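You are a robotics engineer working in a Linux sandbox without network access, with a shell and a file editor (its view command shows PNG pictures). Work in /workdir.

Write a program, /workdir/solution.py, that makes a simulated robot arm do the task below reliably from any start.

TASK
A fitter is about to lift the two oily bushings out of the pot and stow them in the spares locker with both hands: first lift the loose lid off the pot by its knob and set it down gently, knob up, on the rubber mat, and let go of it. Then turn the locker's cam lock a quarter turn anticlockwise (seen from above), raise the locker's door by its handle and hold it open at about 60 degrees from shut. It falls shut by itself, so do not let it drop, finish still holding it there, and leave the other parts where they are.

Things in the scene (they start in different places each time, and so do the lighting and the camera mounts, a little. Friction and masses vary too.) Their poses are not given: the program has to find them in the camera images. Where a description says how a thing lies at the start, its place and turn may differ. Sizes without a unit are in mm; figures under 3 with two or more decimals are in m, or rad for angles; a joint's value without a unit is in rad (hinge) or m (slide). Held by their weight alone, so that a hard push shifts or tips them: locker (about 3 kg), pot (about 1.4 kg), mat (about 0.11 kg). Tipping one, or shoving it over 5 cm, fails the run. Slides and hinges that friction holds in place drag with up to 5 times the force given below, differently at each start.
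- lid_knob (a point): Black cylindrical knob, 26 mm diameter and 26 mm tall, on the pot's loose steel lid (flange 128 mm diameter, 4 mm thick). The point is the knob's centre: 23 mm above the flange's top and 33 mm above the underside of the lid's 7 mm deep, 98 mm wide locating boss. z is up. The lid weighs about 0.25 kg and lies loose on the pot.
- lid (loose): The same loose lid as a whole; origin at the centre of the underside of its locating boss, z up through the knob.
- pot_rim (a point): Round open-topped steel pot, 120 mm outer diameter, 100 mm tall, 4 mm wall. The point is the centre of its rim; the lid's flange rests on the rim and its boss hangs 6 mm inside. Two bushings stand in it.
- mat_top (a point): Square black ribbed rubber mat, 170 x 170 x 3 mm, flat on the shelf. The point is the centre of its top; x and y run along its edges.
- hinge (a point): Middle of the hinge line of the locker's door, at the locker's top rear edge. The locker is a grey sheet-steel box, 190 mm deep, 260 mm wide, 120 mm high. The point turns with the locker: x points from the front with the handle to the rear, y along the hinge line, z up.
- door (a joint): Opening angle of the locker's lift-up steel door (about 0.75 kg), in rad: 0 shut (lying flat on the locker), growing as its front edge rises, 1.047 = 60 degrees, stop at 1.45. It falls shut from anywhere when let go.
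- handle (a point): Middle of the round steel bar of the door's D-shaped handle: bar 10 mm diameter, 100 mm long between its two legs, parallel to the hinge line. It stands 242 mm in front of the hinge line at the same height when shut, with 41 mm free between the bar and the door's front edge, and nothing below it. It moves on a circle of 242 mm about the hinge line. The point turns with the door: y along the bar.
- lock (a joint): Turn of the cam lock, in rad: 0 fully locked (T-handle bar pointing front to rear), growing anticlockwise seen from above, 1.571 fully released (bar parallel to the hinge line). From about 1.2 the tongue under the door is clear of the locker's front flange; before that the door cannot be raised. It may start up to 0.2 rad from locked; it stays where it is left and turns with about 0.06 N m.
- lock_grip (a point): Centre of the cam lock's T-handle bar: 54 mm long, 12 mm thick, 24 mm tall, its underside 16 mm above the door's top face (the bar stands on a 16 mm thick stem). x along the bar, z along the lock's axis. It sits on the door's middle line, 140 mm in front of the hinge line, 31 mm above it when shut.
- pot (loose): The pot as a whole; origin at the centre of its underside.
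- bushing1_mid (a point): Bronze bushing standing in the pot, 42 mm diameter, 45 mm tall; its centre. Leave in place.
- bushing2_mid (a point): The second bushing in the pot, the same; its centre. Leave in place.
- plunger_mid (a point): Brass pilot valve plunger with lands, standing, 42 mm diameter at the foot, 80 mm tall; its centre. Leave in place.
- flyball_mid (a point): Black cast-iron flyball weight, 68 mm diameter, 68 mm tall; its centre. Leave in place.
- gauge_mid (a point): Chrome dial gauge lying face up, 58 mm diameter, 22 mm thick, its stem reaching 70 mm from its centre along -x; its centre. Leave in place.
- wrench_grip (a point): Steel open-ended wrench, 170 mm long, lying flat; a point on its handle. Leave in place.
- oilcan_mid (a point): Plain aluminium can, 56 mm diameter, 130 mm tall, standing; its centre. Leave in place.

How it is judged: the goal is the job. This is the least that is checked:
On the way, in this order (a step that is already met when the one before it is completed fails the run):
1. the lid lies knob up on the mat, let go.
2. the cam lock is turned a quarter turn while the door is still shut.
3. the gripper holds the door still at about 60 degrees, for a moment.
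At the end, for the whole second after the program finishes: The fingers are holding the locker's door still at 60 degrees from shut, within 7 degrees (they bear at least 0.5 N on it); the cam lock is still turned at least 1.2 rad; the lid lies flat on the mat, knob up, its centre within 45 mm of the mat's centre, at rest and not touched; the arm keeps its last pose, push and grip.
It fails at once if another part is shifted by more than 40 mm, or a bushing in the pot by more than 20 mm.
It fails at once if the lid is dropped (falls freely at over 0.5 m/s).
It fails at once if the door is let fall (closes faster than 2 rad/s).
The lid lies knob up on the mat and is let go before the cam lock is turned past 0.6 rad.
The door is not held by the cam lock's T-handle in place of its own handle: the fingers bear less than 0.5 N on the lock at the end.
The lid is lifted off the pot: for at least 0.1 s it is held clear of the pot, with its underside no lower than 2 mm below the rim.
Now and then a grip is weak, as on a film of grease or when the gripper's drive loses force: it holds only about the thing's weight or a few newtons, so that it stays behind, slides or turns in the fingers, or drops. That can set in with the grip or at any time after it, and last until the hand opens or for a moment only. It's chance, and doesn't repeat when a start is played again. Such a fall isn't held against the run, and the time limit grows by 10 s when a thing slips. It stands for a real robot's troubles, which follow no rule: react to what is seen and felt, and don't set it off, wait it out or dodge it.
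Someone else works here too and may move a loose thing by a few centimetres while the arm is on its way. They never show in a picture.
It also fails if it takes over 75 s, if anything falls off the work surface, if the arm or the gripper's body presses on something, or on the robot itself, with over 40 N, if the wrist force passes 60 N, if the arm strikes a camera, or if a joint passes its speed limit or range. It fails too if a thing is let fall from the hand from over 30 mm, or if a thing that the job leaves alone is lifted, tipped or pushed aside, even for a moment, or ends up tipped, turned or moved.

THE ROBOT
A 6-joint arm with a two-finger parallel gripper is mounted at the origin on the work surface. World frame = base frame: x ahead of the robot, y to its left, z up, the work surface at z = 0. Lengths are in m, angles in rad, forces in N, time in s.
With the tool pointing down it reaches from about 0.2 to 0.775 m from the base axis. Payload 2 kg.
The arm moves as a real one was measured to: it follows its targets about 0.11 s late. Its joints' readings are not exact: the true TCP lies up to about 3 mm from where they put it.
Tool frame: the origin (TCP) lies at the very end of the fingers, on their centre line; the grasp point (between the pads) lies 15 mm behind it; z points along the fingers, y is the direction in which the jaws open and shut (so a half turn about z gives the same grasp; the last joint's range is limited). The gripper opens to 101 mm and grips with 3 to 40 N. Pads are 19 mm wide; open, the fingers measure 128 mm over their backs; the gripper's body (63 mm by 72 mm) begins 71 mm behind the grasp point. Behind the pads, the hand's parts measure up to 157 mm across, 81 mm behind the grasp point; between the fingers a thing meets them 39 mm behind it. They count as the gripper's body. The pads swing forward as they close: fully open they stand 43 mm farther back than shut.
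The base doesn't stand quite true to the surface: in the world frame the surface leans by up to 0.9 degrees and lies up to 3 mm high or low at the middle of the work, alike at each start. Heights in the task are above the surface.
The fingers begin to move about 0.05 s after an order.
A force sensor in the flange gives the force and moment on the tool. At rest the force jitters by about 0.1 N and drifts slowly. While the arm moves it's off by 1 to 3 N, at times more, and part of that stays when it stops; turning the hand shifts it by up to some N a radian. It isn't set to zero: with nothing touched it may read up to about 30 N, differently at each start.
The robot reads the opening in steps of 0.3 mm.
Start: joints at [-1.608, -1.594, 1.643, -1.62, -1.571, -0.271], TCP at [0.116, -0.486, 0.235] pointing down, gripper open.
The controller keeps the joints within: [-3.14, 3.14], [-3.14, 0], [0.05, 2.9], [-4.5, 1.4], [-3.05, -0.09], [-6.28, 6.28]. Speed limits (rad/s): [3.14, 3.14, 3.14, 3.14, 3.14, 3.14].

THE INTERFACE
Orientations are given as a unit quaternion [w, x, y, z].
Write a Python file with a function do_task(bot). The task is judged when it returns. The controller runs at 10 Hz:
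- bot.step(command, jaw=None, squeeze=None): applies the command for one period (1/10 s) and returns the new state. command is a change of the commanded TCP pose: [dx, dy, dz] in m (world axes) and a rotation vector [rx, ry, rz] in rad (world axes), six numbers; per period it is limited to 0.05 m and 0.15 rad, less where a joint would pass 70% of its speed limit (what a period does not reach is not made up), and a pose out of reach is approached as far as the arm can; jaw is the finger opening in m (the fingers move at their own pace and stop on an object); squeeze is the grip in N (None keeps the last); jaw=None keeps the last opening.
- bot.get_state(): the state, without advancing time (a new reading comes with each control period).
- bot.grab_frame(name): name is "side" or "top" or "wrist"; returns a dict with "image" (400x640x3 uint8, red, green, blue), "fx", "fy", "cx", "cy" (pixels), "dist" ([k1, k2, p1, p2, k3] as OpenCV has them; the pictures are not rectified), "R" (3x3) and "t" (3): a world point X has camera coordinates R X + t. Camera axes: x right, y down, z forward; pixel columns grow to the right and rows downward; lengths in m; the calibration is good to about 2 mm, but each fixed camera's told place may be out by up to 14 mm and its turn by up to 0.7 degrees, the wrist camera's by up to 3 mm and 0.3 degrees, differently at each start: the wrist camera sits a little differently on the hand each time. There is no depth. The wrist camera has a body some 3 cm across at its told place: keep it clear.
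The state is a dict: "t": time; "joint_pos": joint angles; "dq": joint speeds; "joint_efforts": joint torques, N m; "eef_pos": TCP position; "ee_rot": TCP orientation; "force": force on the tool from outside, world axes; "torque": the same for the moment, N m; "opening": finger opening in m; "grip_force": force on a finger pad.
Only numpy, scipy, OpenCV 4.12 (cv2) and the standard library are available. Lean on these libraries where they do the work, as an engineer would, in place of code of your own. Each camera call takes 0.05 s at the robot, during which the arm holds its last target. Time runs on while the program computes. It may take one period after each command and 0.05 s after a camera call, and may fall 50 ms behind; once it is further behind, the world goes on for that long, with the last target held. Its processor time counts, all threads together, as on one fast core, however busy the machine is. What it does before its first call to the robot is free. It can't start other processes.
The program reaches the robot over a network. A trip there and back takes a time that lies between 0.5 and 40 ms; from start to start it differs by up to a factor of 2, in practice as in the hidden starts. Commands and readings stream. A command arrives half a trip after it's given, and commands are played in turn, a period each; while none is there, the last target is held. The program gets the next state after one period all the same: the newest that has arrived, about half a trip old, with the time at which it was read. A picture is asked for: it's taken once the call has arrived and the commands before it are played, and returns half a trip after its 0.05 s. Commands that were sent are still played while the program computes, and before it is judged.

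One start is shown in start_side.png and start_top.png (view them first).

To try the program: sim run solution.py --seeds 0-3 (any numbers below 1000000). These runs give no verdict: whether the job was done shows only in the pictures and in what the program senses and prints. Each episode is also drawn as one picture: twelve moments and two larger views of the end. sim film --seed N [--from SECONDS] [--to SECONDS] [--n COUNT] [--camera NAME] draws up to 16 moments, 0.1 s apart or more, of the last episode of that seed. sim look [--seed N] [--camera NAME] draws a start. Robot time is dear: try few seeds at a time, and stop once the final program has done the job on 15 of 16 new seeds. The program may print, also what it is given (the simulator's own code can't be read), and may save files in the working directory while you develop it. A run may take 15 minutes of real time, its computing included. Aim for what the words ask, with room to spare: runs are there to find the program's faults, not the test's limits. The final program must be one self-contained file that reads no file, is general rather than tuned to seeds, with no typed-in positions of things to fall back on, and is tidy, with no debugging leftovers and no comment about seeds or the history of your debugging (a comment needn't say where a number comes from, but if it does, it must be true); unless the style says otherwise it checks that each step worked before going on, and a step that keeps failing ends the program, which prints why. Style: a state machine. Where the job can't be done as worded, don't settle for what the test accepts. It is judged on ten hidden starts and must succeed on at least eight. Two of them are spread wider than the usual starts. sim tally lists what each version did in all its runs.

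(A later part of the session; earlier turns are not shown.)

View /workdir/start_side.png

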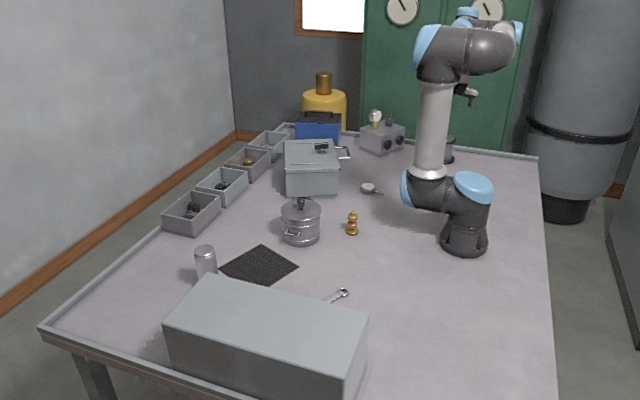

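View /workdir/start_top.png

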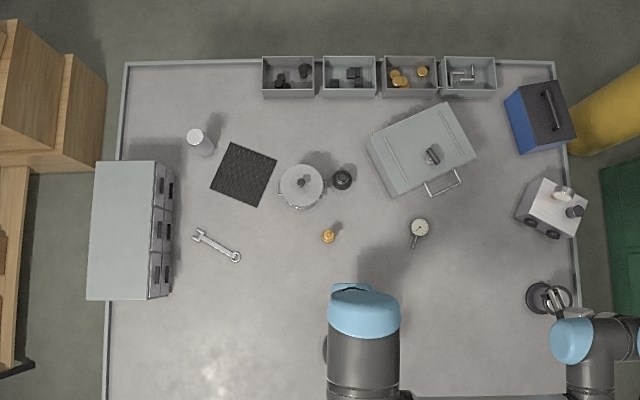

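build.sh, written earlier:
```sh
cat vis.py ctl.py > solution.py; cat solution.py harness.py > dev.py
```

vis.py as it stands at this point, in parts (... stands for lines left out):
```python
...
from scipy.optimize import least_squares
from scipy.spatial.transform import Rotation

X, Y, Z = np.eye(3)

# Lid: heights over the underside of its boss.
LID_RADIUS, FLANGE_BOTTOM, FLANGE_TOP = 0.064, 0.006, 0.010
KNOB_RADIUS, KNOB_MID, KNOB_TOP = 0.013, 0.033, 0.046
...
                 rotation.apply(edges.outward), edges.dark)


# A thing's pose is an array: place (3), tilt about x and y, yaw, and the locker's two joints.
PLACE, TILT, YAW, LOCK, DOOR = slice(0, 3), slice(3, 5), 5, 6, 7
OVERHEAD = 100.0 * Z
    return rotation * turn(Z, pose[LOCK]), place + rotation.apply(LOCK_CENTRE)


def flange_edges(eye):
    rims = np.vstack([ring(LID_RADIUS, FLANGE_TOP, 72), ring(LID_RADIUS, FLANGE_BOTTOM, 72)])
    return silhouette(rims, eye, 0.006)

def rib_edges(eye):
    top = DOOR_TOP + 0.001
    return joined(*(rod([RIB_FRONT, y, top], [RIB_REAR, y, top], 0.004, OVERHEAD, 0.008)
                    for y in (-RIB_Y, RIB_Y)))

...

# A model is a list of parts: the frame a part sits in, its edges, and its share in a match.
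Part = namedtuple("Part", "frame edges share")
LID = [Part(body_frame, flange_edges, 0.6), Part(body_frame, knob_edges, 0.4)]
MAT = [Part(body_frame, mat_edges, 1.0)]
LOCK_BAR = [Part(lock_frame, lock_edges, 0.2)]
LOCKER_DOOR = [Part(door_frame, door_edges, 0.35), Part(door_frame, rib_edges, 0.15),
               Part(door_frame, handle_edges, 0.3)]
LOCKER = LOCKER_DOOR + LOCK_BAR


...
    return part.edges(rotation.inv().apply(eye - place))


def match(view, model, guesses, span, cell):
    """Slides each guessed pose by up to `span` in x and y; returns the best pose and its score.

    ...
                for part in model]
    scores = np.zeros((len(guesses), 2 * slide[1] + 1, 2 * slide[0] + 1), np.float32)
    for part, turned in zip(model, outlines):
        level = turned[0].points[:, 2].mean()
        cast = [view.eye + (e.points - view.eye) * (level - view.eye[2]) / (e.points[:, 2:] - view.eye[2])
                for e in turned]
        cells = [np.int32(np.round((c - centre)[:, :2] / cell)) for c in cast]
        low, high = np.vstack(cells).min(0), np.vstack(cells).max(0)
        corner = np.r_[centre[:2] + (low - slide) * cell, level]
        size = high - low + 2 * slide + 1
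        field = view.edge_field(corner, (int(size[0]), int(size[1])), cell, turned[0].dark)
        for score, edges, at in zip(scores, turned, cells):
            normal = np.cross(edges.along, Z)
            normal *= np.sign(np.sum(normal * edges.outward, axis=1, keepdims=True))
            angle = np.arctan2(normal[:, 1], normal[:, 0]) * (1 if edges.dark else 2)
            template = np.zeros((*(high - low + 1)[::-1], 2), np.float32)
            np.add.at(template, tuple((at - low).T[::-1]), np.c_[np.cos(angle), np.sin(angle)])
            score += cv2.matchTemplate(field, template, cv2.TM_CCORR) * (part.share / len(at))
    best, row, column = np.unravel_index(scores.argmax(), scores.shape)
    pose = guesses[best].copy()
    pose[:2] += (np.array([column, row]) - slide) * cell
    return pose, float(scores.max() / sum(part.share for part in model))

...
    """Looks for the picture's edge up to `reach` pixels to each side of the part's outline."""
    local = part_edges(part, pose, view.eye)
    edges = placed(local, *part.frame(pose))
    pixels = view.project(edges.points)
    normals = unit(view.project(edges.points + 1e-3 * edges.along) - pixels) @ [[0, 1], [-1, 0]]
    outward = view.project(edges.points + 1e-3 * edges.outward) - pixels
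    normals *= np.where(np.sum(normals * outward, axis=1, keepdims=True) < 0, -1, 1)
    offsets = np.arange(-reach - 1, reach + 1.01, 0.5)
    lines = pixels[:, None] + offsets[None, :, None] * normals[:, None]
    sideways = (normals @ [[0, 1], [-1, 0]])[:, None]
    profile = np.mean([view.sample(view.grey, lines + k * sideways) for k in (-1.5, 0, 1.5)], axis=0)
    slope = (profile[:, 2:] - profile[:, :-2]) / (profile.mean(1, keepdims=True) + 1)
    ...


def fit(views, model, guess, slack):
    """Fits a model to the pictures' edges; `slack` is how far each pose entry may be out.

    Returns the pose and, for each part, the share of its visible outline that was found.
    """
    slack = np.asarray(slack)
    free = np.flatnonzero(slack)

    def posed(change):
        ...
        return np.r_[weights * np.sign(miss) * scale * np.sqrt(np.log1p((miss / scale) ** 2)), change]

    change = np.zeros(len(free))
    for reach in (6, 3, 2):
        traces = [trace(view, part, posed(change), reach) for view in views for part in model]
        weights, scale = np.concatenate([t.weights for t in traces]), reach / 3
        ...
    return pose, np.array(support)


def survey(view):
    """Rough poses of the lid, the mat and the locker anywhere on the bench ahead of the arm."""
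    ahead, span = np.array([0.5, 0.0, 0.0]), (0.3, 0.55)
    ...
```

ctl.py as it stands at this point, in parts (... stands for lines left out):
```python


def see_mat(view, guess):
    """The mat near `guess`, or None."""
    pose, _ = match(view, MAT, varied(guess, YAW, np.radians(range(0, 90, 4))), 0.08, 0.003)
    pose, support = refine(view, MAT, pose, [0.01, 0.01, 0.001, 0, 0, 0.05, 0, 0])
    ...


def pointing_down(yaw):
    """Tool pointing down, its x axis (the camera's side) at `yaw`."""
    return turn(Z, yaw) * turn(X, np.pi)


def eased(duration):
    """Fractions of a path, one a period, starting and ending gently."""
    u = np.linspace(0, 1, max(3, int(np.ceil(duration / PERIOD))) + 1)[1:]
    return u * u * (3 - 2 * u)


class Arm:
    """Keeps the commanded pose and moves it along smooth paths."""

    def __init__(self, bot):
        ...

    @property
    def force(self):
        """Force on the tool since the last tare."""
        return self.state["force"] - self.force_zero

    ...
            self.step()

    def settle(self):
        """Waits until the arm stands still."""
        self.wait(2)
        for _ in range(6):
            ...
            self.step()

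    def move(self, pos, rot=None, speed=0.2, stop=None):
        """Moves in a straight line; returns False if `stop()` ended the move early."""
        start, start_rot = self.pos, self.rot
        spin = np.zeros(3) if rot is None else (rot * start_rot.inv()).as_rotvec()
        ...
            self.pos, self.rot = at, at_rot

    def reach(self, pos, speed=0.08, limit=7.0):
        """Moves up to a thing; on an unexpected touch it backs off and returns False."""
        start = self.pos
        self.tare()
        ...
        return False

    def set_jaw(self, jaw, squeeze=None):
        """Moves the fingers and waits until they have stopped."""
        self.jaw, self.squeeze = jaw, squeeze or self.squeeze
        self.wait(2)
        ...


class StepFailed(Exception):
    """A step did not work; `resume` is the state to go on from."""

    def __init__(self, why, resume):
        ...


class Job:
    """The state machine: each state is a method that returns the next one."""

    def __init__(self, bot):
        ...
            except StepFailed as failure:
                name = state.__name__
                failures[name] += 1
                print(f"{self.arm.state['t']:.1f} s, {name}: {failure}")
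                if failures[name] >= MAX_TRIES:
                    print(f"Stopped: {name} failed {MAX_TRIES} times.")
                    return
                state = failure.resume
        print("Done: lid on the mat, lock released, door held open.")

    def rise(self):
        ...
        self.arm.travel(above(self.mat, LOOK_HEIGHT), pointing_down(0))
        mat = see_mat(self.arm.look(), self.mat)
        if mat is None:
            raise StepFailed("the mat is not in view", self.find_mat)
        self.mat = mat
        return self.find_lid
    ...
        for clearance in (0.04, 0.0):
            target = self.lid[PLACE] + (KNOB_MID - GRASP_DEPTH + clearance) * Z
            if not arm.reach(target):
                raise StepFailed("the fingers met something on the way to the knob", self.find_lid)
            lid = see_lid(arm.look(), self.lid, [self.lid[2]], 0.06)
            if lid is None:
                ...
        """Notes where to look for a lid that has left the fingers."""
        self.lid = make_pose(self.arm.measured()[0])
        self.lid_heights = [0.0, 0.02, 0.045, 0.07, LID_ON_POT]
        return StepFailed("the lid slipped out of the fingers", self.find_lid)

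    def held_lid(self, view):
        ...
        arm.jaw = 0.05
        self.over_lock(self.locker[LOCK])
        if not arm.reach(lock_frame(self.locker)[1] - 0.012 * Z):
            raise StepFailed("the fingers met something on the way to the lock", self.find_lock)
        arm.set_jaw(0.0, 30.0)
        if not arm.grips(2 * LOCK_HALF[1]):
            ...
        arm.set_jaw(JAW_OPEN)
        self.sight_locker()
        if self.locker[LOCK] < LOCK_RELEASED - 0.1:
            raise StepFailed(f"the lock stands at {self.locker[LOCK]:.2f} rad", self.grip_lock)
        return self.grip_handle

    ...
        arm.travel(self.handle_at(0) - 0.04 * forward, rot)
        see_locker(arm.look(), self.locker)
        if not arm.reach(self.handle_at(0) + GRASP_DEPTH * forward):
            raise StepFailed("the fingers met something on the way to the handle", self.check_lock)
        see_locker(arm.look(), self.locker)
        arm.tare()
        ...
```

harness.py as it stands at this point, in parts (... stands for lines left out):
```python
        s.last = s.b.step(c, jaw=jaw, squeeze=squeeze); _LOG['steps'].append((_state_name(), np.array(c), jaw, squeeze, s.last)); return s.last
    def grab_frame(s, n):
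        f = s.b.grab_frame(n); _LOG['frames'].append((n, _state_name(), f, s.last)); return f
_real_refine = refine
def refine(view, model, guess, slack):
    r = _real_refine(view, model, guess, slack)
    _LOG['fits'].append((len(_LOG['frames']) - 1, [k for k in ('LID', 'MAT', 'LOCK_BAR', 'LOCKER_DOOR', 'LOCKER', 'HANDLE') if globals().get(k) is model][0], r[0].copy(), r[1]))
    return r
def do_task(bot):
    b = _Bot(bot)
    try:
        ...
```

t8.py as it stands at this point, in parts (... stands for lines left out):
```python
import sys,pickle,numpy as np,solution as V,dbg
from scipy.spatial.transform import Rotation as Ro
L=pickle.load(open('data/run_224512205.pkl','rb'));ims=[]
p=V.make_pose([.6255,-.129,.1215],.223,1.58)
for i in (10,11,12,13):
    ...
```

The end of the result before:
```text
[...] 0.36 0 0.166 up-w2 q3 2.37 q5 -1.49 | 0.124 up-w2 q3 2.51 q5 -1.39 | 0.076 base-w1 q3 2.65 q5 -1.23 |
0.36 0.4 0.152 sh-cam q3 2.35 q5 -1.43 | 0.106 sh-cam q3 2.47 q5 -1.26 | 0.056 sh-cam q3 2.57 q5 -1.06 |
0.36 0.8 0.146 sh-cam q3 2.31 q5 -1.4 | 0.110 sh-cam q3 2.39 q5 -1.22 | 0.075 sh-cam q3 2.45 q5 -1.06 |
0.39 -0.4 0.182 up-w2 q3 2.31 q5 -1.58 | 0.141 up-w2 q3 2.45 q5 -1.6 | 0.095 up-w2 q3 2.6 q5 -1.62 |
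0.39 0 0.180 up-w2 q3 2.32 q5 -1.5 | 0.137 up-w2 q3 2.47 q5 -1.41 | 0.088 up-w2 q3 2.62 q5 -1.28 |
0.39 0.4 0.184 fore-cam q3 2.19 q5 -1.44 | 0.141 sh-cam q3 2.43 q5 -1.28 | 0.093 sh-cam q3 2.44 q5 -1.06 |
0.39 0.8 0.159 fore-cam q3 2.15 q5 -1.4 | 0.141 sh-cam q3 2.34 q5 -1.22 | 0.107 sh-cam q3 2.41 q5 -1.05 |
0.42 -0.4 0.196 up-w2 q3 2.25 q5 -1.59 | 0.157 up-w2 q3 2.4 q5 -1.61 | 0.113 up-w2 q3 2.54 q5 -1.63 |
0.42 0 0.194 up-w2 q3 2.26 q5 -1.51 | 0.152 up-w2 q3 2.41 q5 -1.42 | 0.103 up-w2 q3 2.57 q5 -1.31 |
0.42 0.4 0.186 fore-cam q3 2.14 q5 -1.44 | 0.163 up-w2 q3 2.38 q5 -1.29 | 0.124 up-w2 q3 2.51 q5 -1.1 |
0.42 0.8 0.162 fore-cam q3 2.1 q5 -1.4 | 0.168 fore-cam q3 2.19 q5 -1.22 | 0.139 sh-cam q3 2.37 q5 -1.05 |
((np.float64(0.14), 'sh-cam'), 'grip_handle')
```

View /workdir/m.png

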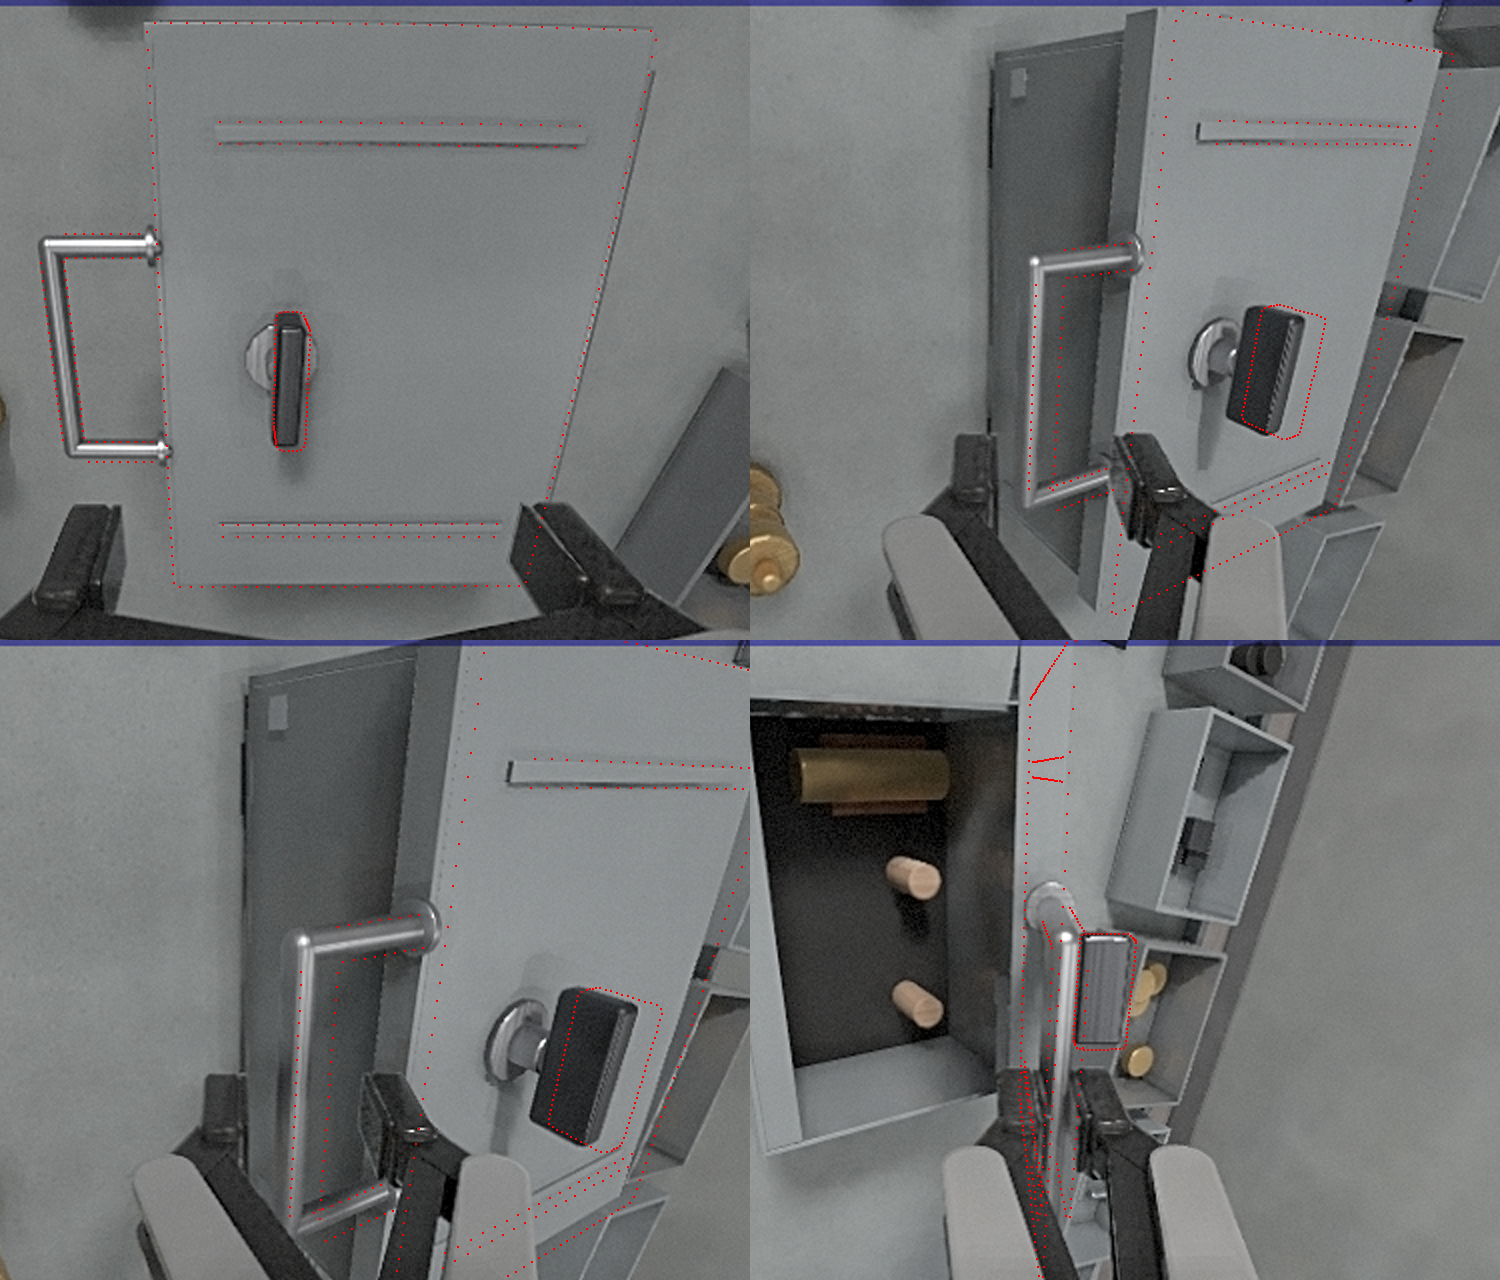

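```bash
cd /workdir; python3 - <<'E'
s=open('vis.py').read()
a=s.index('        level = turned[0].points');b=s.index('    best, row, column')
s=s[:a]+'''        level = turned[0].points[:, 2].mean()

        def cast(points):
            rays = points - view.eye
            return (view.eye + rays * (level - view.eye[2]) / rays[:, 2:])[:, :2]

        cells = [np.int32(np.round((cast(e.points) - centre[:2]) / cell)) for e in turned]
        low, high = np.vstack(cells).min(0), np.vstack(cells).max(0)
        corner = np.r_[centre[:2] + (low - slide) * cell, level]
        size = high - low + 2 * slide + 1
        field = view.edge_field(corner, (int(size[0]), int(size[1])), cell, turned[0].dark)
        for score, edges, at in zip(scores, turned, cells):
            _, normals = flatten(edges, cast)
            angle = np.arctan2(normals[:, 1], normals[:, 0]) * (1 if edges.dark else 2)
            template = np.zeros((*(high - low + 1)[::-1], 2), np.float32)
            np.add.at(template, tuple((at - low).T[::-1]), np.c_[np.cos(angle), np.sin(angle)])
            score += cv2.matchTemplate(field, template, cv2.TM_CCORR) * (part.share / len(at))
'''+s[b:]
a=s.index('    pixels = view.project(edges.points)\n');b=s.index('    offsets = np.arange')
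s=s[:a]+'    pixels, normals = flatten(edges, view.project)\n'+s[b:]
s=s.replace('''def match(view''','''def flatten(edges, project):
    """The edges' points and outward normals in the plane that `project` maps to."""
    points = project(edges.points)
    normals = unit(project(edges.points + 1e-3 * edges.along) - points) @ QUARTER_TURN
    outward = project(edges.points + 1e-3 * edges.outward) - points
    return points, normals * np.where(np.sum(normals * outward, axis=1, keepdims=True) < 0, -1, 1)


def match(view''')
s=s.replace("(normals @ [[0, 1], [-1, 0]])","(normals @ QUARTER_TURN)")
s=s.replace("X, Y, Z = np.eye(3)\n","X, Y, Z = np.eye(3)\nQUARTER_TURN = np.array([[0, 1], [-1, 0]])\n")
s=s.replace('''LID = [Part(body_frame, flange_edges, 0.6), Part(body_frame, knob_edges, 0.4)]''','''FLANGE = [Part(body_frame, flange_edges, 0.6)]
LID = FLANGE + [Part(body_frame, knob_edges, 0.4)]''')
s=s.replace('''LOCKER_DOOR = [Part(door_frame, door_edges, 0.35), Part(door_frame, rib_edges, 0.15),
               Part(door_frame, handle_edges, 0.3)]
LOCKER = LOCKER_DOOR + LOCK_BAR''','''HANDLE = [Part(body_frame, handle_edges, 0.3)]
DOOR = HANDLE + [Part(body_frame, door_edges, 0.35), Part(body_frame, rib_edges, 0.15)]
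FITTINGS = HANDLE + LOCK_BAR
LOCKER = DOOR + LOCK_BAR''')
a=s.index("# A thing's pose is an array");b=s.index("def flange_edges")
s=s[:a]+'''# A thing's pose is an array: place (3), tilt about x and y, yaw, and the turn of the locker's lock.
PLACE, HEIGHT, TILT, YAW, LOCK = slice(0, 3), 2, slice(3, 5), 5, 6


def make_pose(place, tilt=(0.0, 0.0), yaw=0.0, lock=0.0):
    return np.r_[place, tilt, yaw, lock]


def slack_of(across, height, tilt=0.0, yaw=0.0, lock=0.0):
    """How far each entry of a guessed pose may be out; a fit keeps those that are zero."""
    return make_pose([across, across, height], (tilt, tilt), yaw, lock)


def lean_of(pose):
    return Rotation.from_rotvec([*pose[TILT], 0.0])


def body_frame(pose):
    return lean_of(pose) * turn(Z, pose[YAW]), pose[PLACE]


def lock_frame(pose):
    rotation, place = body_frame(pose)
    return rotation * turn(Z, pose[LOCK]), place + rotation.apply(LOCK_CENTRE)


'''+s[b:]
s=s.replace("0.004, OVERHEAD, 0.008","0.004, 100 * Z, 0.008")
s=s.replace("    slack = np.asarray(slack)\n","").replace('''pictures' edges; `slack` is how far each pose entry may be out.''','''pictures' edges, starting from `guess`.''')
s=s.replace("for reach in (6, 3, 2):","for reach in (6, 6, 3, 2):")
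s=s[:s.index("def survey(view)")].rstrip()+"\n"
open('vis.py','w').write(s)
E
cat > ctl.py <<'E'


def scan_bench(view, lid_heights, lock):
    """Rough poses of the lid, the mat and the locker, anywhere on the bench ahead of the arm."""
    middle, span = 0.5 * X, (0.3, 0.55)
    lids = [match(view, LID, [make_pose(middle + height * Z)], span, 0.0025) for height in lid_heights]
    mats = varied(make_pose(middle), YAW, np.radians(range(0, 90, 5)))
    lockers = varied(make_pose(middle + 0.1 * X + HINGE_HEIGHT * Z, lock=lock), YAW, np.radians(range(-88, 89, 4)))
    return (max(lids, key=lambda found: found[1])[0], match(view, MAT, mats, span, 0.004)[0],
            match(view, LOCKER, lockers, span, 0.004)[0])


def see_mat(view, guess):
    """The mat near `guess`, or None."""
    pose, _ = match(view, MAT, varied(guess, YAW, np.radians(range(0, 90, 4))), 0.08, 0.003)
    pose, support = fit([view], MAT, pose, slack_of(0.01, 0.002, yaw=0.05))
    return pose if support[0] > 0.55 else None


def see_lid(view, guess, tilt_slack=0.0):
    """The lid near `guess`, at about its height and tilt, or None."""
    pose, _ = match(view, LID, [guess], 0.09, 0.0015)
    pose, support = fit([view], LID, pose, slack_of(0.01, 0.005, tilt_slack))
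    return pose if support[0] > 0.5 and support[1] > 0.35 else None


def see_held_lid(view, guess):
    """The lid in the fingers, where it may have slid down from `guess`, or None."""
    fits = [fit([view], FLANGE, pose, slack_of(0.003, 0.01))
            for pose in varied(guess, HEIGHT, guess[HEIGHT] - np.array([0, 0.008, 0.016, 0.024]))]
    pose, support = max(fits, key=lambda found: found[1][0])
    return pose if support[0] > 0.6 else None


def see_fallen_lid(views, near):
    """The lid at any height and tilt around `near`, knob upwards, or None."""
    tilts = np.vstack([np.zeros(2)] + [ring(angle, 0, count)[:, :2] for angle, count in ((0.3, 8), (0.6, 12))])
    fits = []
    for height in np.linspace(0, LID_ON_POT, 5):
        pose, _ = match(views[0], LID, varied(make_pose([*near, height]), TILT, tilts), 0.15, 0.0025)
        pose, _ = fit(views[:1], LID, pose, slack_of(0.01, 0.015, tilt=0.15))
        fits.append(fit(views, LID, pose, slack_of(0.01, 0.015, tilt=0.15)))
    pose, support = max(fits, key=lambda found: found[1].sum())
    return pose if support[0] > 0.45 and support[1] > 0.35 else None


def see_locker(view, guess):
    """The shut locker near `guess`, seen from above and placed by its T-handle, or None."""
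    pose, _ = match(view, DOOR, varied(guess, YAW, guess[YAW] + np.radians(range(-14, 15, 2))), 0.08, 0.0025)
    pose, support = fit([view], DOOR, pose, slack_of(0.01, 0.003, yaw=0.03))
    if np.average(support, weights=[part.share for part in DOOR]) < 0.35:
        return None
    pose, _ = match(view, LOCK_BAR, varied(pose, LOCK, np.arange(-0.2, 1.9, 0.06)), 0.006, 0.001)
    pose, support = fit([view], LOCK_BAR, pose, slack_of(0.005, 0, lock=0.1))
    return pose if support[0] > 0.35 else None


def see_fittings(view, guess):
    """The shut locker near `guess`, placed by its two handles, or None."""
    pose, _ = match(view, FITTINGS, [guess], 0.05, 0.0015)
    pose, support = fit([view], FITTINGS, pose, slack_of(0.002, 0.002))
    return pose if support.mean() > 0.35 else None


# ---------------------------------------------------------------- arm

PERIOD = 0.1
JAW_OPEN = 0.101
PAD_GIVE = 0.001            # a gripped thing reads this much thinner than it is


def pointing_down(yaw):
    """Tool pointing down, its x axis (the camera's side) at `yaw`."""
    return turn(Z, yaw) * turn(X, np.pi)


def eased(duration):
    """Fractions of a path, one a period, starting and ending gently."""
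    u = np.linspace(0, 1, max(3, int(np.ceil(duration / PERIOD))) + 1)[1:]
    return u * u * (3 - 2 * u)


class Arm:
    """Keeps the commanded pose and moves it along smooth paths."""

    def __init__(self, bot):
        self.bot = bot
        self.state = bot.get_state()
        self.pos, self.rot = self.measured()
        self.jaw, self.squeeze = JAW_OPEN, 20.0
        self.force_zero = np.array(self.state["force"])

    def measured(self):
        return np.array(self.state["eef_pos"]), Rotation.from_quat(self.state["ee_rot"], scalar_first=True)

    @property
    def opening(self):
        return self.state["opening"]

    @property
    def force(self):
        """Force on the tool since the last tare."""
        return self.state["force"] - self.force_zero

    def tare(self):
        self.force_zero = np.array(self.state["force"])

    def step(self, pos=None, rot=None):
        pos, rot = self.pos if pos is None else pos, self.rot if rot is None else rot
        command = np.r_[pos - self.pos, (rot * self.rot.inv()).as_rotvec()]
        self.state = self.bot.step(command, jaw=self.jaw, squeeze=self.squeeze)
        self.pos, self.rot = pos, rot

    def wait(self, periods):
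        for _ in range(periods):
            self.step()

    def settle(self):
        """Waits until the arm stands still."""
        self.wait(2)
        for _ in range(6):
            if np.abs(self.state["dq"]).max() < 0.01:
                break
            self.step()

    def is_at(self, pos, rot):
        at, at_rot = self.measured()
        return np.linalg.norm(at - pos) < 0.0015 and (at_rot * rot.inv()).magnitude() < 0.008

    def move(self, pos, rot=None, speed=0.2, stop=None):
        """Moves in a straight line; returns False if `stop()` ended the move early."""
        start, start_rot = self.pos, self.rot
        spin = np.zeros(3) if rot is None else (rot * start_rot.inv()).as_rotvec()
        distance = np.linalg.norm(pos - start)
        for u in eased(max(distance / speed, np.sqrt(6 * distance), np.linalg.norm(spin) / 0.7)):
            self.step(start + u * (pos - start), Rotation.from_rotvec(u * spin) * start_rot)
            if stop and stop():
                self.step(*self.measured())
                return False
        return True

    def travel(self, pos, rot):
        """Moves through free space, round the base, and settles."""
        for _ in range(2):
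            if self.is_at(pos, rot):
                return
            start_rot = self.rot
            polar = np.array([[np.hypot(p[0], p[1]), np.arctan2(p[1], p[0]), p[2]] for p in (self.pos, pos)])
            change = polar[1] - polar[0]
            spin = (rot * start_rot.inv()).as_rotvec()
            distance = np.linalg.norm(change * [1, polar[:, 0].max(), 1])
            duration = max(distance / 0.31, np.sqrt(6 * distance), np.linalg.norm(spin) / 0.95,
                           abs(spin[2] - change[1]) / 1.3, abs(change[1]) / 1.2)
            for u in eased(duration):
                radius, azimuth, height = polar[0] + u * change
                self.step(np.array([radius * np.cos(azimuth), radius * np.sin(azimuth), height]),
                          Rotation.from_rotvec(u * spin) * start_rot)
            self.settle()
            if not self.is_at(pos, rot):
                # What the controller cuts off is not made up, so go on from where the arm is.
                self.pos, self.rot = self.measured()

    def reach(self, pos, speed):
        """Moves up to a thing; on an unexpected touch it backs off and returns False."""
        start = self.pos
        self.tare()

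        def touched():
            return np.linalg.norm(self.force) > 8.0

        if self.move(pos, speed=speed, stop=touched):
            self.settle()
            if not touched():
                return True
        self.move(start)
        return False

    def set_jaw(self, jaw, squeeze=None):
        """Moves the fingers and waits until they have stopped."""
        self.jaw, self.squeeze = jaw, squeeze or self.squeeze
        self.wait(2)
        for _ in range(12):
            before = self.opening
            self.step()
            if abs(self.opening - before) < 0.0004:
                break

    def gap(self, width):
        """How much wider than a gripped thing of this width the fingers stand."""
        return self.opening + PAD_GIVE - width

    def grips(self, width):
        """The fingers press firmly on a thing of this width."""
        return abs(self.gap(width)) < 0.003 and self.state["grip_force"] > 0.4 * self.squeeze

    def look(self):
        view = View(self.bot.grab_frame("wrist"))
        pos, rot = self.measured()
        view.hide_hand(rot, pos, self.opening)
        return view


# ---------------------------------------------------------------- the job

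LOOK_HEIGHT = 0.21          # of the TCP when looking and travelling, above all the parts
CARRY_HEIGHT = 0.155        # of the lid's underside, above the tallest part
KNOB_JAW, LOCK_JAW, HANDLE_JAW = 0.06, 0.05, 0.032
KNOB_WIDTH, LOCK_WIDTH, HANDLE_WIDTH = 2 * KNOB_RADIUS, 2 * LOCK_HALF[1], 2 * HANDLE_RADIUS
KNOB_SQUEEZE, LOCK_SQUEEZE, HANDLE_SQUEEZE = 30.0, 35.0, 15.0
HANDLE_DEPTH = 0.018        # of the handle's bar behind the finger tips
LOCK_RELEASED = np.pi / 2
DOOR_OPEN = np.radians(60)
LEVEL = pointing_down(0)    # keeps the camera clear of the furniture at the sides
MAX_TRIES = 4


class StepFailed(Exception):
    """A step did not work; `resume` is the state to go on from."""

    def __init__(self, why, resume):
        super().__init__(why)
        self.resume = resume


def above(place, height):
    return np.r_[place[:2], height]


def apart(a, b):
    return np.linalg.norm(a[:2] - b[:2])


class Job:
    """The state machine: each state is a method that returns the next one."""

    def __init__(self, bot):
        self.bot, self.arm = bot, Arm(bot)
        self.home = self.arm.pos, self.arm.rot
        self.lid = self.mat = self.locker = self.pot = None
        self.lid_placed = self.lid_fallen = False
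        self.lid_in_hand = None             # the lid's origin in the tool frame
        self.camera_error = np.zeros(3)     # of the wrist camera's told place, in the tool frame
        self.door = 0.0
        self.give = np.zeros(3)             # how far the hand has yielded from the handle's arc

    def run(self):
        failures = Counter()
        state = self.survey
        while state is not None:
            try:
                state = state()
            except StepFailed as failure:
                name = state.__name__
                failures[name] += 1
                print(f"{self.arm.state['t']:.1f} s, {name}: {failure}")
                if failures[name] >= MAX_TRIES:
                    print(f"Stopped: {name} failed {MAX_TRIES} times.")
                    return
                state = failure.resume
        print("Done: lid on the mat, lock released, door held open.")

    def rise(self):
        """Backs out along the fingers, goes up to the travelling height and opens the hand."""
        arm = self.arm
        back = -arm.rot.apply(Z)
        if back[2] < 0.99:
            arm.move(arm.pos + 0.045 * back)
        if arm.pos[2] < LOOK_HEIGHT - 0.005:
            arm.move(above(arm.pos, LOOK_HEIGHT))
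        arm.jaw = JAW_OPEN

    def view_from(self, pos, rot):
        """A wrist picture taken with the hand wide open at this pose."""
        arm = self.arm
        self.rise()
        arm.travel(pos, rot)
        if arm.opening < JAW_OPEN - 0.003:
            arm.set_jaw(JAW_OPEN)
        return arm.look()

    def survey(self):
        """With the arm out of the way, finds everything roughly in the top picture."""
        self.rise()
        self.arm.travel(*self.home)
        heights = [LID_ON_POT] if self.pot is None else [0.0, LID_ON_POT / 2, LID_ON_POT]
        lock = 0.1 if self.locker is None else self.locker[LOCK]
        self.lid, self.mat, self.locker = scan_bench(View(self.bot.grab_frame("top")), heights, lock)
        return self.find_lock if self.lid_placed else self.find_mat

    # ---- lid

    def find_mat(self):
        mat = see_mat(self.view_from(above(self.mat, LOOK_HEIGHT), LEVEL), self.mat)
        if mat is None:
            raise StepFailed("the mat is not in view", self.survey)
        self.mat = mat
        return self.find_fallen_lid if self.lid_fallen else self.find_lid

    def find_lid(self):
        lid = see_lid(self.view_from(above(self.lid, LOOK_HEIGHT), LEVEL), self.lid)
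        if lid is None:
            raise StepFailed("the lid is not lying as expected", self.find_fallen_lid)
        self.lid = lid
        return self.grip_lid

    def find_fallen_lid(self):
        self.lid_fallen = True
        near = self.lid[:2]
        views = [self.view_from(above(near - [back, 0], LOOK_HEIGHT + 0.04), LEVEL) for back in (0.03, 0.10)]
        lid = see_fallen_lid(views, near)
        if lid is None:
            raise StepFailed("no lid with its knob upwards in view", self.survey)
        if np.linalg.norm(lid[TILT]) > 0.8:
            raise StepFailed("the lid leans too steeply to be gripped", self.find_fallen_lid)
        self.lid = lid
        return self.grip_lid

    def grip_lid(self):
        """Comes down the knob's axis, checking just above it and at it that the lid has stayed."""
        arm, lean = self.arm, lean_of(self.lid)
        again = self.find_fallen_lid if self.lid_fallen else self.find_lid

        def grip_point(clearance):
            return self.lid[PLACE] + lean.apply(Z) * (KNOB_MID - GRASP_DEPTH + clearance)

        if self.lid_fallen:
            arm.travel(above(grip_point(0.09), LOOK_HEIGHT), lean * LEVEL)
            arm.move(grip_point(0.09))
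        arm.jaw = KNOB_JAW
        for clearance, speed in ((0.028, 0.1), (0.0, 0.04)):
            if not arm.reach(grip_point(clearance), speed):
                raise StepFailed("the fingers met something on the way to the knob", again)
            expected, lid = self.lid, see_lid(arm.look(), self.lid)
            if lid is not None:
                self.lid = lid
            if lid is None or apart(lid, expected) > 0.006:
                raise StepFailed("the lid is no longer where it was", again)
        arm.set_jaw(0.0, KNOB_SQUEEZE)
        if not arm.grips(KNOB_WIDTH):
            arm.set_jaw(KNOB_JAW)
            raise StepFailed("no firm grip on the knob", again)
        self.lid_in_hand = arm.rot.inv().apply(self.lid[PLACE] - arm.pos) * [1, 0, 1]
        if self.pot is None:
            self.pot = self.lid[:2]
        return self.lift_lid

    def hanging_lid(self):
        return self.arm.pos + self.arm.rot.apply(self.lid_in_hand)

    def lid_lost(self):
        return self.arm.gap(KNOB_WIDTH) < -0.005

    def expect_lid_in_hand(self):
        if self.lid_lost():
            self.lid = make_pose(self.hanging_lid())
            raise StepFailed("the lid slipped out of the fingers", self.find_fallen_lid)

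    def carry(self, place, speed, rot=None):
        """Moves the lid's origin to `place`."""
        self.arm.move(place + self.arm.pos - self.hanging_lid(), rot, speed, stop=self.lid_lost)
        self.expect_lid_in_hand()

    def watch_lid(self):
        """Looks at how the lid hangs; returns the picture and whether the grip is holding."""
        arm = self.arm
        arm.settle()
        self.expect_lid_in_hand()
        view, expected = arm.look(), self.hanging_lid()
        lid = see_held_lid(view, make_pose(expected))
        if lid is None:
            return view, False
        self.lid_in_hand = arm.rot.inv().apply(lid[PLACE] - arm.pos)
        return view, expected[2] - lid[HEIGHT] < 0.005 and arm.grips(KNOB_WIDTH)

    def put_down(self, floor):
        """Lowers the lid until it is felt to rest, at about height `floor`, and lets go."""
        arm = self.arm
        arm.tare()

        def stopped():
            return arm.force[2] > 5.0 or self.lid_lost()

        arm.move(arm.pos + (floor + 0.004 - self.hanging_lid()[2]) * Z, speed=0.035, stop=stopped)
        felt = 0
        while felt < 2:
            if self.hanging_lid()[2] < floor - 0.02:
                raise StepFailed("felt nothing under the lid", self.carry_lid)
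            arm.step(arm.pos - (0 if stopped() else 0.0006) * Z)
            felt = felt + 1 if stopped() else 0
        self.expect_lid_in_hand()
        self.lid = make_pose(above(self.hanging_lid(), floor))
        arm.set_jaw(KNOB_JAW)

    def lift_lid(self):
        lean = np.linalg.norm(self.lid[TILT])
        self.carry(above(self.lid, CARRY_HEIGHT + LID_RADIUS * np.sin(lean)), 0.07)
        if lean > 0:
            self.carry(self.hanging_lid(), 0.07, LEVEL)
        _, holding = self.watch_lid()
        if not holding and lean < 0.05:
            self.put_down(self.lid[HEIGHT])
            raise StepFailed("the lid was slipping, so it was put back", self.find_lid)
        return self.carry_lid

    def landing(self):
        """The middle of the mat, or a little off it if the pot's handles could be in the way."""
        away = self.mat[:2] - self.pot
        return self.mat[:2] + unit(away) * np.clip(0.175 - np.linalg.norm(away), 0, 0.015)

    def carry_lid(self):
        """Brings the lid to just over the mat, checking there that the mat has stayed."""
        if self.hanging_lid()[2] < CARRY_HEIGHT - 0.01:
            self.carry(above(self.hanging_lid(), CARRY_HEIGHT), 0.1)
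        self.carry(above(self.landing(), CARRY_HEIGHT), 0.15)
        for _ in range(3):
            self.carry(above(self.landing(), self.mat[HEIGHT] + 0.035), 0.12)
            view, _ = self.watch_lid()
            view.hide(ring(LID_RADIUS + 0.002, FLANGE_TOP) + self.hanging_lid())
            mat = see_mat(view, self.mat)
            if mat is None or apart(mat, self.mat) < 0.008:
                break
            self.mat = mat
        return self.set_lid_down

    def set_lid_down(self):
        self.put_down(self.mat[HEIGHT] + MAT_TOP)
        return self.check_lid

    def check_lid(self):
        view = self.view_from(above(self.arm.pos, LOOK_HEIGHT), LEVEL)
        lid = see_lid(view, self.lid, tilt_slack=0.1)
        if lid is None or np.linalg.norm(lid[TILT]) > 0.12:
            raise StepFailed("the lid does not lie flat on the mat", self.find_fallen_lid)
        view.hide(ring(LID_RADIUS + 0.002, FLANGE_TOP) + lid[PLACE])
        mat = see_mat(view, self.mat)
        self.lid, self.mat = make_pose(lid[PLACE]), self.mat if mat is None else mat
        if apart(self.lid, self.mat) > 0.025:
            raise StepFailed("the lid is off the middle of the mat", self.find_lid)
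        self.lid_placed = True
        return self.find_lock

    # ---- lock

    def over_lock(self, angle):
        """The hand's pose above the lock, ready for its T-handle turned to `angle`."""
        return above(lock_frame(self.locker)[1], LOOK_HEIGHT), pointing_down(self.locker[YAW] + angle)

    def sight_locker(self, angle):
        """Looks at the locker from above; returns how far the lock is from where it was expected."""
        locker = see_locker(self.view_from(*self.over_lock(angle)), self.locker)
        if locker is None:
            raise StepFailed("the shut locker is not in view", self.survey)
        locker[PLACE] -= self.arm.rot.apply(self.camera_error)
        change = lock_frame(locker)[1] - lock_frame(self.locker)[1]
        self.locker = locker
        return change[:2]

    def find_lock(self):
        """Two looks, with the hand turned between them, cancel the camera's mounting error."""
        arm = self.arm
        self.sight_locker(LOCK_RELEASED)
        first = arm.rot
        change = self.sight_locker(min(self.locker[LOCK], 0.3))
        if np.linalg.norm(change) > 0.010:
            raise StepFailed("the locker is no longer where it was", self.find_lock)
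        error = np.r_[np.linalg.solve((arm.rot.as_matrix() - first.as_matrix())[:2, :2], change), 0]
        self.camera_error += error
        self.locker[PLACE] -= arm.rot.apply(error)
        return self.grip_lock

    def grip_lock(self):
        arm = self.arm
        arm.jaw = LOCK_JAW
        arm.travel(*self.over_lock(self.locker[LOCK]))
        centre = lock_frame(self.locker)[1]
        for height, speed in ((0.016, 0.15), (-LOCK_HALF[2], 0.04)):
            if not arm.reach(centre + height * Z, speed):
                raise StepFailed("the fingers met something on the way to the lock", self.find_lock)
        arm.set_jaw(0.0, LOCK_SQUEEZE)
        if not arm.grips(LOCK_WIDTH):
            arm.set_jaw(LOCK_JAW)
            raise StepFailed("no firm grip on the T-handle", self.find_lock)
        return self.turn_lock

    def turn_lock(self):
        arm = self.arm
        arm.tare()

        def slipping():
            return abs(arm.gap(LOCK_WIDTH)) > 0.005 or np.linalg.norm(arm.force) > 30.0

        arm.move(arm.pos, pointing_down(self.locker[YAW] + LOCK_RELEASED), stop=slipping)
        arm.settle()
        arm.set_jaw(max(LOCK_JAW, arm.opening + 0.02))
        return self.check_lock

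    def check_lock(self):
        self.sight_locker(LOCK_RELEASED)
        if self.locker[LOCK] < LOCK_RELEASED - 0.1:
            raise StepFailed(f"the lock stands at {self.locker[LOCK]:.2f} rad", self.grip_lock)
        return self.grip_handle

    # ---- door

    def handle_at(self, angle):
        rotation, hinge = body_frame(self.locker)
        return hinge + rotation.apply(HANDLE_REACH * np.array([-np.cos(angle), 0, np.sin(angle)]))

    def grip_handle(self):
        """Takes the bar with the hand leaning back, so that the door's weight rests on a pad."""
        arm = self.arm
        arm.jaw = HANDLE_JAW
        # The nearer the handle is to the base, the less room the wrist has to lean.
        lean = np.radians(np.interp(np.linalg.norm(self.handle_at(0)[:2]), [0.33, 0.39], [18, 30]))
        rot = turn(body_frame(self.locker)[0].apply(Y), -lean) * pointing_down(self.locker[YAW] + np.pi / 2)
        forward, across = rot.apply(Z), rot.apply(Y)
        arm.travel(self.handle_at(0) - 0.03 * forward, rot)
        locker = see_fittings(arm.look(), self.locker)
        if locker is not None:
            change = locker[PLACE] - rot.apply(self.camera_error) - self.locker[PLACE]
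            if np.linalg.norm(change) > 0.018:
                raise StepFailed("the handle is no longer where it was", self.check_lock)
            self.locker[PLACE] += across * (change @ across)
        if not arm.reach(self.handle_at(0) + HANDLE_DEPTH * forward, 0.045):
            raise StepFailed("the fingers met something on the way to the handle", self.check_lock)

        # Close lightly and, if one pad meets the bar first, shift the hand to centre it.
        arm.tare()
        arm.set_jaw(0.0, 5.0)
        if arm.gap(HANDLE_WIDTH) > 0.002:
            shift = across * np.sign(arm.force @ across) * min(arm.gap(HANDLE_WIDTH) / 2, 0.006)
            self.locker[PLACE] += shift
            arm.move(arm.pos + shift)
        arm.set_jaw(0.0, HANDLE_SQUEEZE)
        if not arm.grips(HANDLE_WIDTH):
            arm.set_jaw(HANDLE_JAW)
            raise StepFailed("no firm grip on the handle", self.check_lock)
        self.door, self.give = 0.0, np.zeros(3)
        return self.raise_door

    def door_load(self):
        """The door's resistance to rising, and the rest of the force on the hand."""
        rising = unit(self.handle_at(self.door + 0.01) - self.handle_at(self.door - 0.01))
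        load = -self.arm.force @ rising
        return load, self.arm.force + load * rising

    def expect_handle_in_hand(self):
        if self.arm.gap(HANDLE_WIDTH) < -0.005:
            self.arm.wait(5)
            raise StepFailed("the handle slipped out of the fingers", self.check_lock)

    def swing_door(self, goal, stop=None):
        """Follows the handle's arc, yielding to forces across it; False if `stop()` ended it."""
        arm, start = self.arm, self.door
        for u in eased(0.8 + abs(goal - start) / 0.35):
            _, strain = self.door_load()
            self.give += unit(strain) * np.clip(np.linalg.norm(strain) - 3.0, 0, 8) * 5e-5
            self.give = unit(self.give) * min(np.linalg.norm(self.give), 0.004)
            self.door = start + u * (goal - start)
            arm.step(self.handle_at(self.door) + HANDLE_DEPTH * arm.rot.apply(Z) + self.give)
            self.expect_handle_in_hand()
            if stop and stop():
                return False
        return True

    def shut_door(self):
        self.swing_door(0.0)
        self.arm.settle()
        self.arm.set_jaw(HANDLE_JAW)

    def raise_door(self):
        def trouble():
            # Higher up the bar lies on the lower pad, where even a weak grip carries it.
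            weak = self.door < 0.4 and not self.arm.grips(HANDLE_WIDTH)
            return weak or self.door_load()[0] > 13.0

        if not self.swing_door(DOOR_OPEN, stop=trouble):
            why = "the door is stuck" if self.arm.grips(HANDLE_WIDTH) else "the grip on the handle is failing"
            self.shut_door()
            raise StepFailed(why, self.check_lock)
        return self.hold_door

    def hold_door(self):
        """Ends the job once the grip has stayed firm for a second; renews a weak one in place."""
        arm = self.arm
        for _ in range(3):
            arm.settle()
            firm = []
            for _ in range(10):
                arm.step()
                self.expect_handle_in_hand()
                firm.append(arm.grips(HANDLE_WIDTH))
            if all(firm):
                return None
            arm.set_jaw(HANDLE_JAW)
            arm.set_jaw(0.0)
        self.shut_door()
        raise StepFailed("the grip on the handle stays weak", self.check_lock)


def do_task(bot):
    cv2.setNumThreads(1)
    Job(bot).run()
E
python3 - <<'E'
s=open('harness.py').read()
a=s.index('_real_refine');b=s.index('def do_task(bot)')
s=s[:a]+'''_real_fit = fit
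def fit(views, model, guess, slack):
    r = _real_fit(views, model, guess, slack)
    _LOG['fits'].append((len(_LOG['frames']) - 1, [k for k in ('LID', 'MAT', 'LOCK_BAR', 'DOOR', 'LOCKER', 'FITTINGS', 'FLANGE') if globals().get(k) is model][0], r[0].copy(), r[1]))
    return r
'''+s[b:]
open('harness.py','w').write(s)
E
sh build.sh
cat > t9.py <<'E'
import sys,pickle,numpy as np,solution as V,dbg,time
from scipy.spatial.transform import Rotation as Ro
np.set_printoptions(precision=4,suppress=True,linewidth=220)
L=pickle.load(open('data/run_224512205.pkl','rb'));ims=[]
def vw(i):
    n,st,f,s=L['frames'][i];v=V.View(f);R=Ro.from_quat(s['ee_rot'],scalar_first=True)
    if n=='wrist':v.hide_hand(R,s['eef_pos'],s['opening'])
    return v,R,s['eef_pos']
p=V.make_pose([.6242,-.1294,.1225],yaw=.2229,lock=1.59)
for i in (11,12):
    v,R,t=vw(i);q=V.see_fittings(v,p);print(q,R.inv().apply(q[:3]-p[:3]),V.fit([v],V.FITTINGS,q,V.slack_of(.002,.002))[1]);ims.append(dbg.draw(V,v,[(V.FITTINGS,q)],k=2)[:640,400:1150])
dbg.sheet(ims,2)
for i in (5,6):
    v,R,t=vw(i);t0=time.time();print(V.see_held_lid(v,V.make_pose(t-[0,0,.0187]))[:3]-t,time.time()-t0)
t0=time.time();print(V.see_fallen_lid([vw(2)[0],vw(3)[0]],[.45,.3]),time.time()-t0)
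print(V.see_fallen_lid([vw(7)[0]],[.65,.2]),V.see_fallen_lid([vw(1)[0]],[.65,.2]))
print(V.scan_bench(vw(0)[0],[.094],.1))
E
python3 t9.py
```

View /workdir/m.png

```text
[ 0.6204 -0.1302  0.1165  0.      0.      0.2229  1.59  ] [ 0.     -0.0064  0.0033] [0.6081 0.881 ]
[ 0.6238 -0.1305  0.1226  0.      0.      0.2229  1.59  ] [-0.0009 -0.0005 -0.0004] [0.6226 0.3214]
[-0.0001  0.0003 -0.0164] 0.05345726013183594
[ 0.0001  0.0004 -0.0163] 0.05117678642272949
[ 0.4217  0.3575  0.0932  0.023  -0.016   0.      0.    ] 0.9667785167694092
[ 0.6777  0.1848  0.0024  0.0147 -0.001   0.      0.    ] None
(array([0.4325, 0.3575, 0.094 , 0.    , 0.    , 0.    , 0.    ]), array([0.684, 0.18 , 0.   , 0.   , 0.   , 0.   , 0.   ]), array([ 0.632 , -0.128 ,  0.12  ,  0.    ,  0.    ,  0.2094,  0.1   ]))
```

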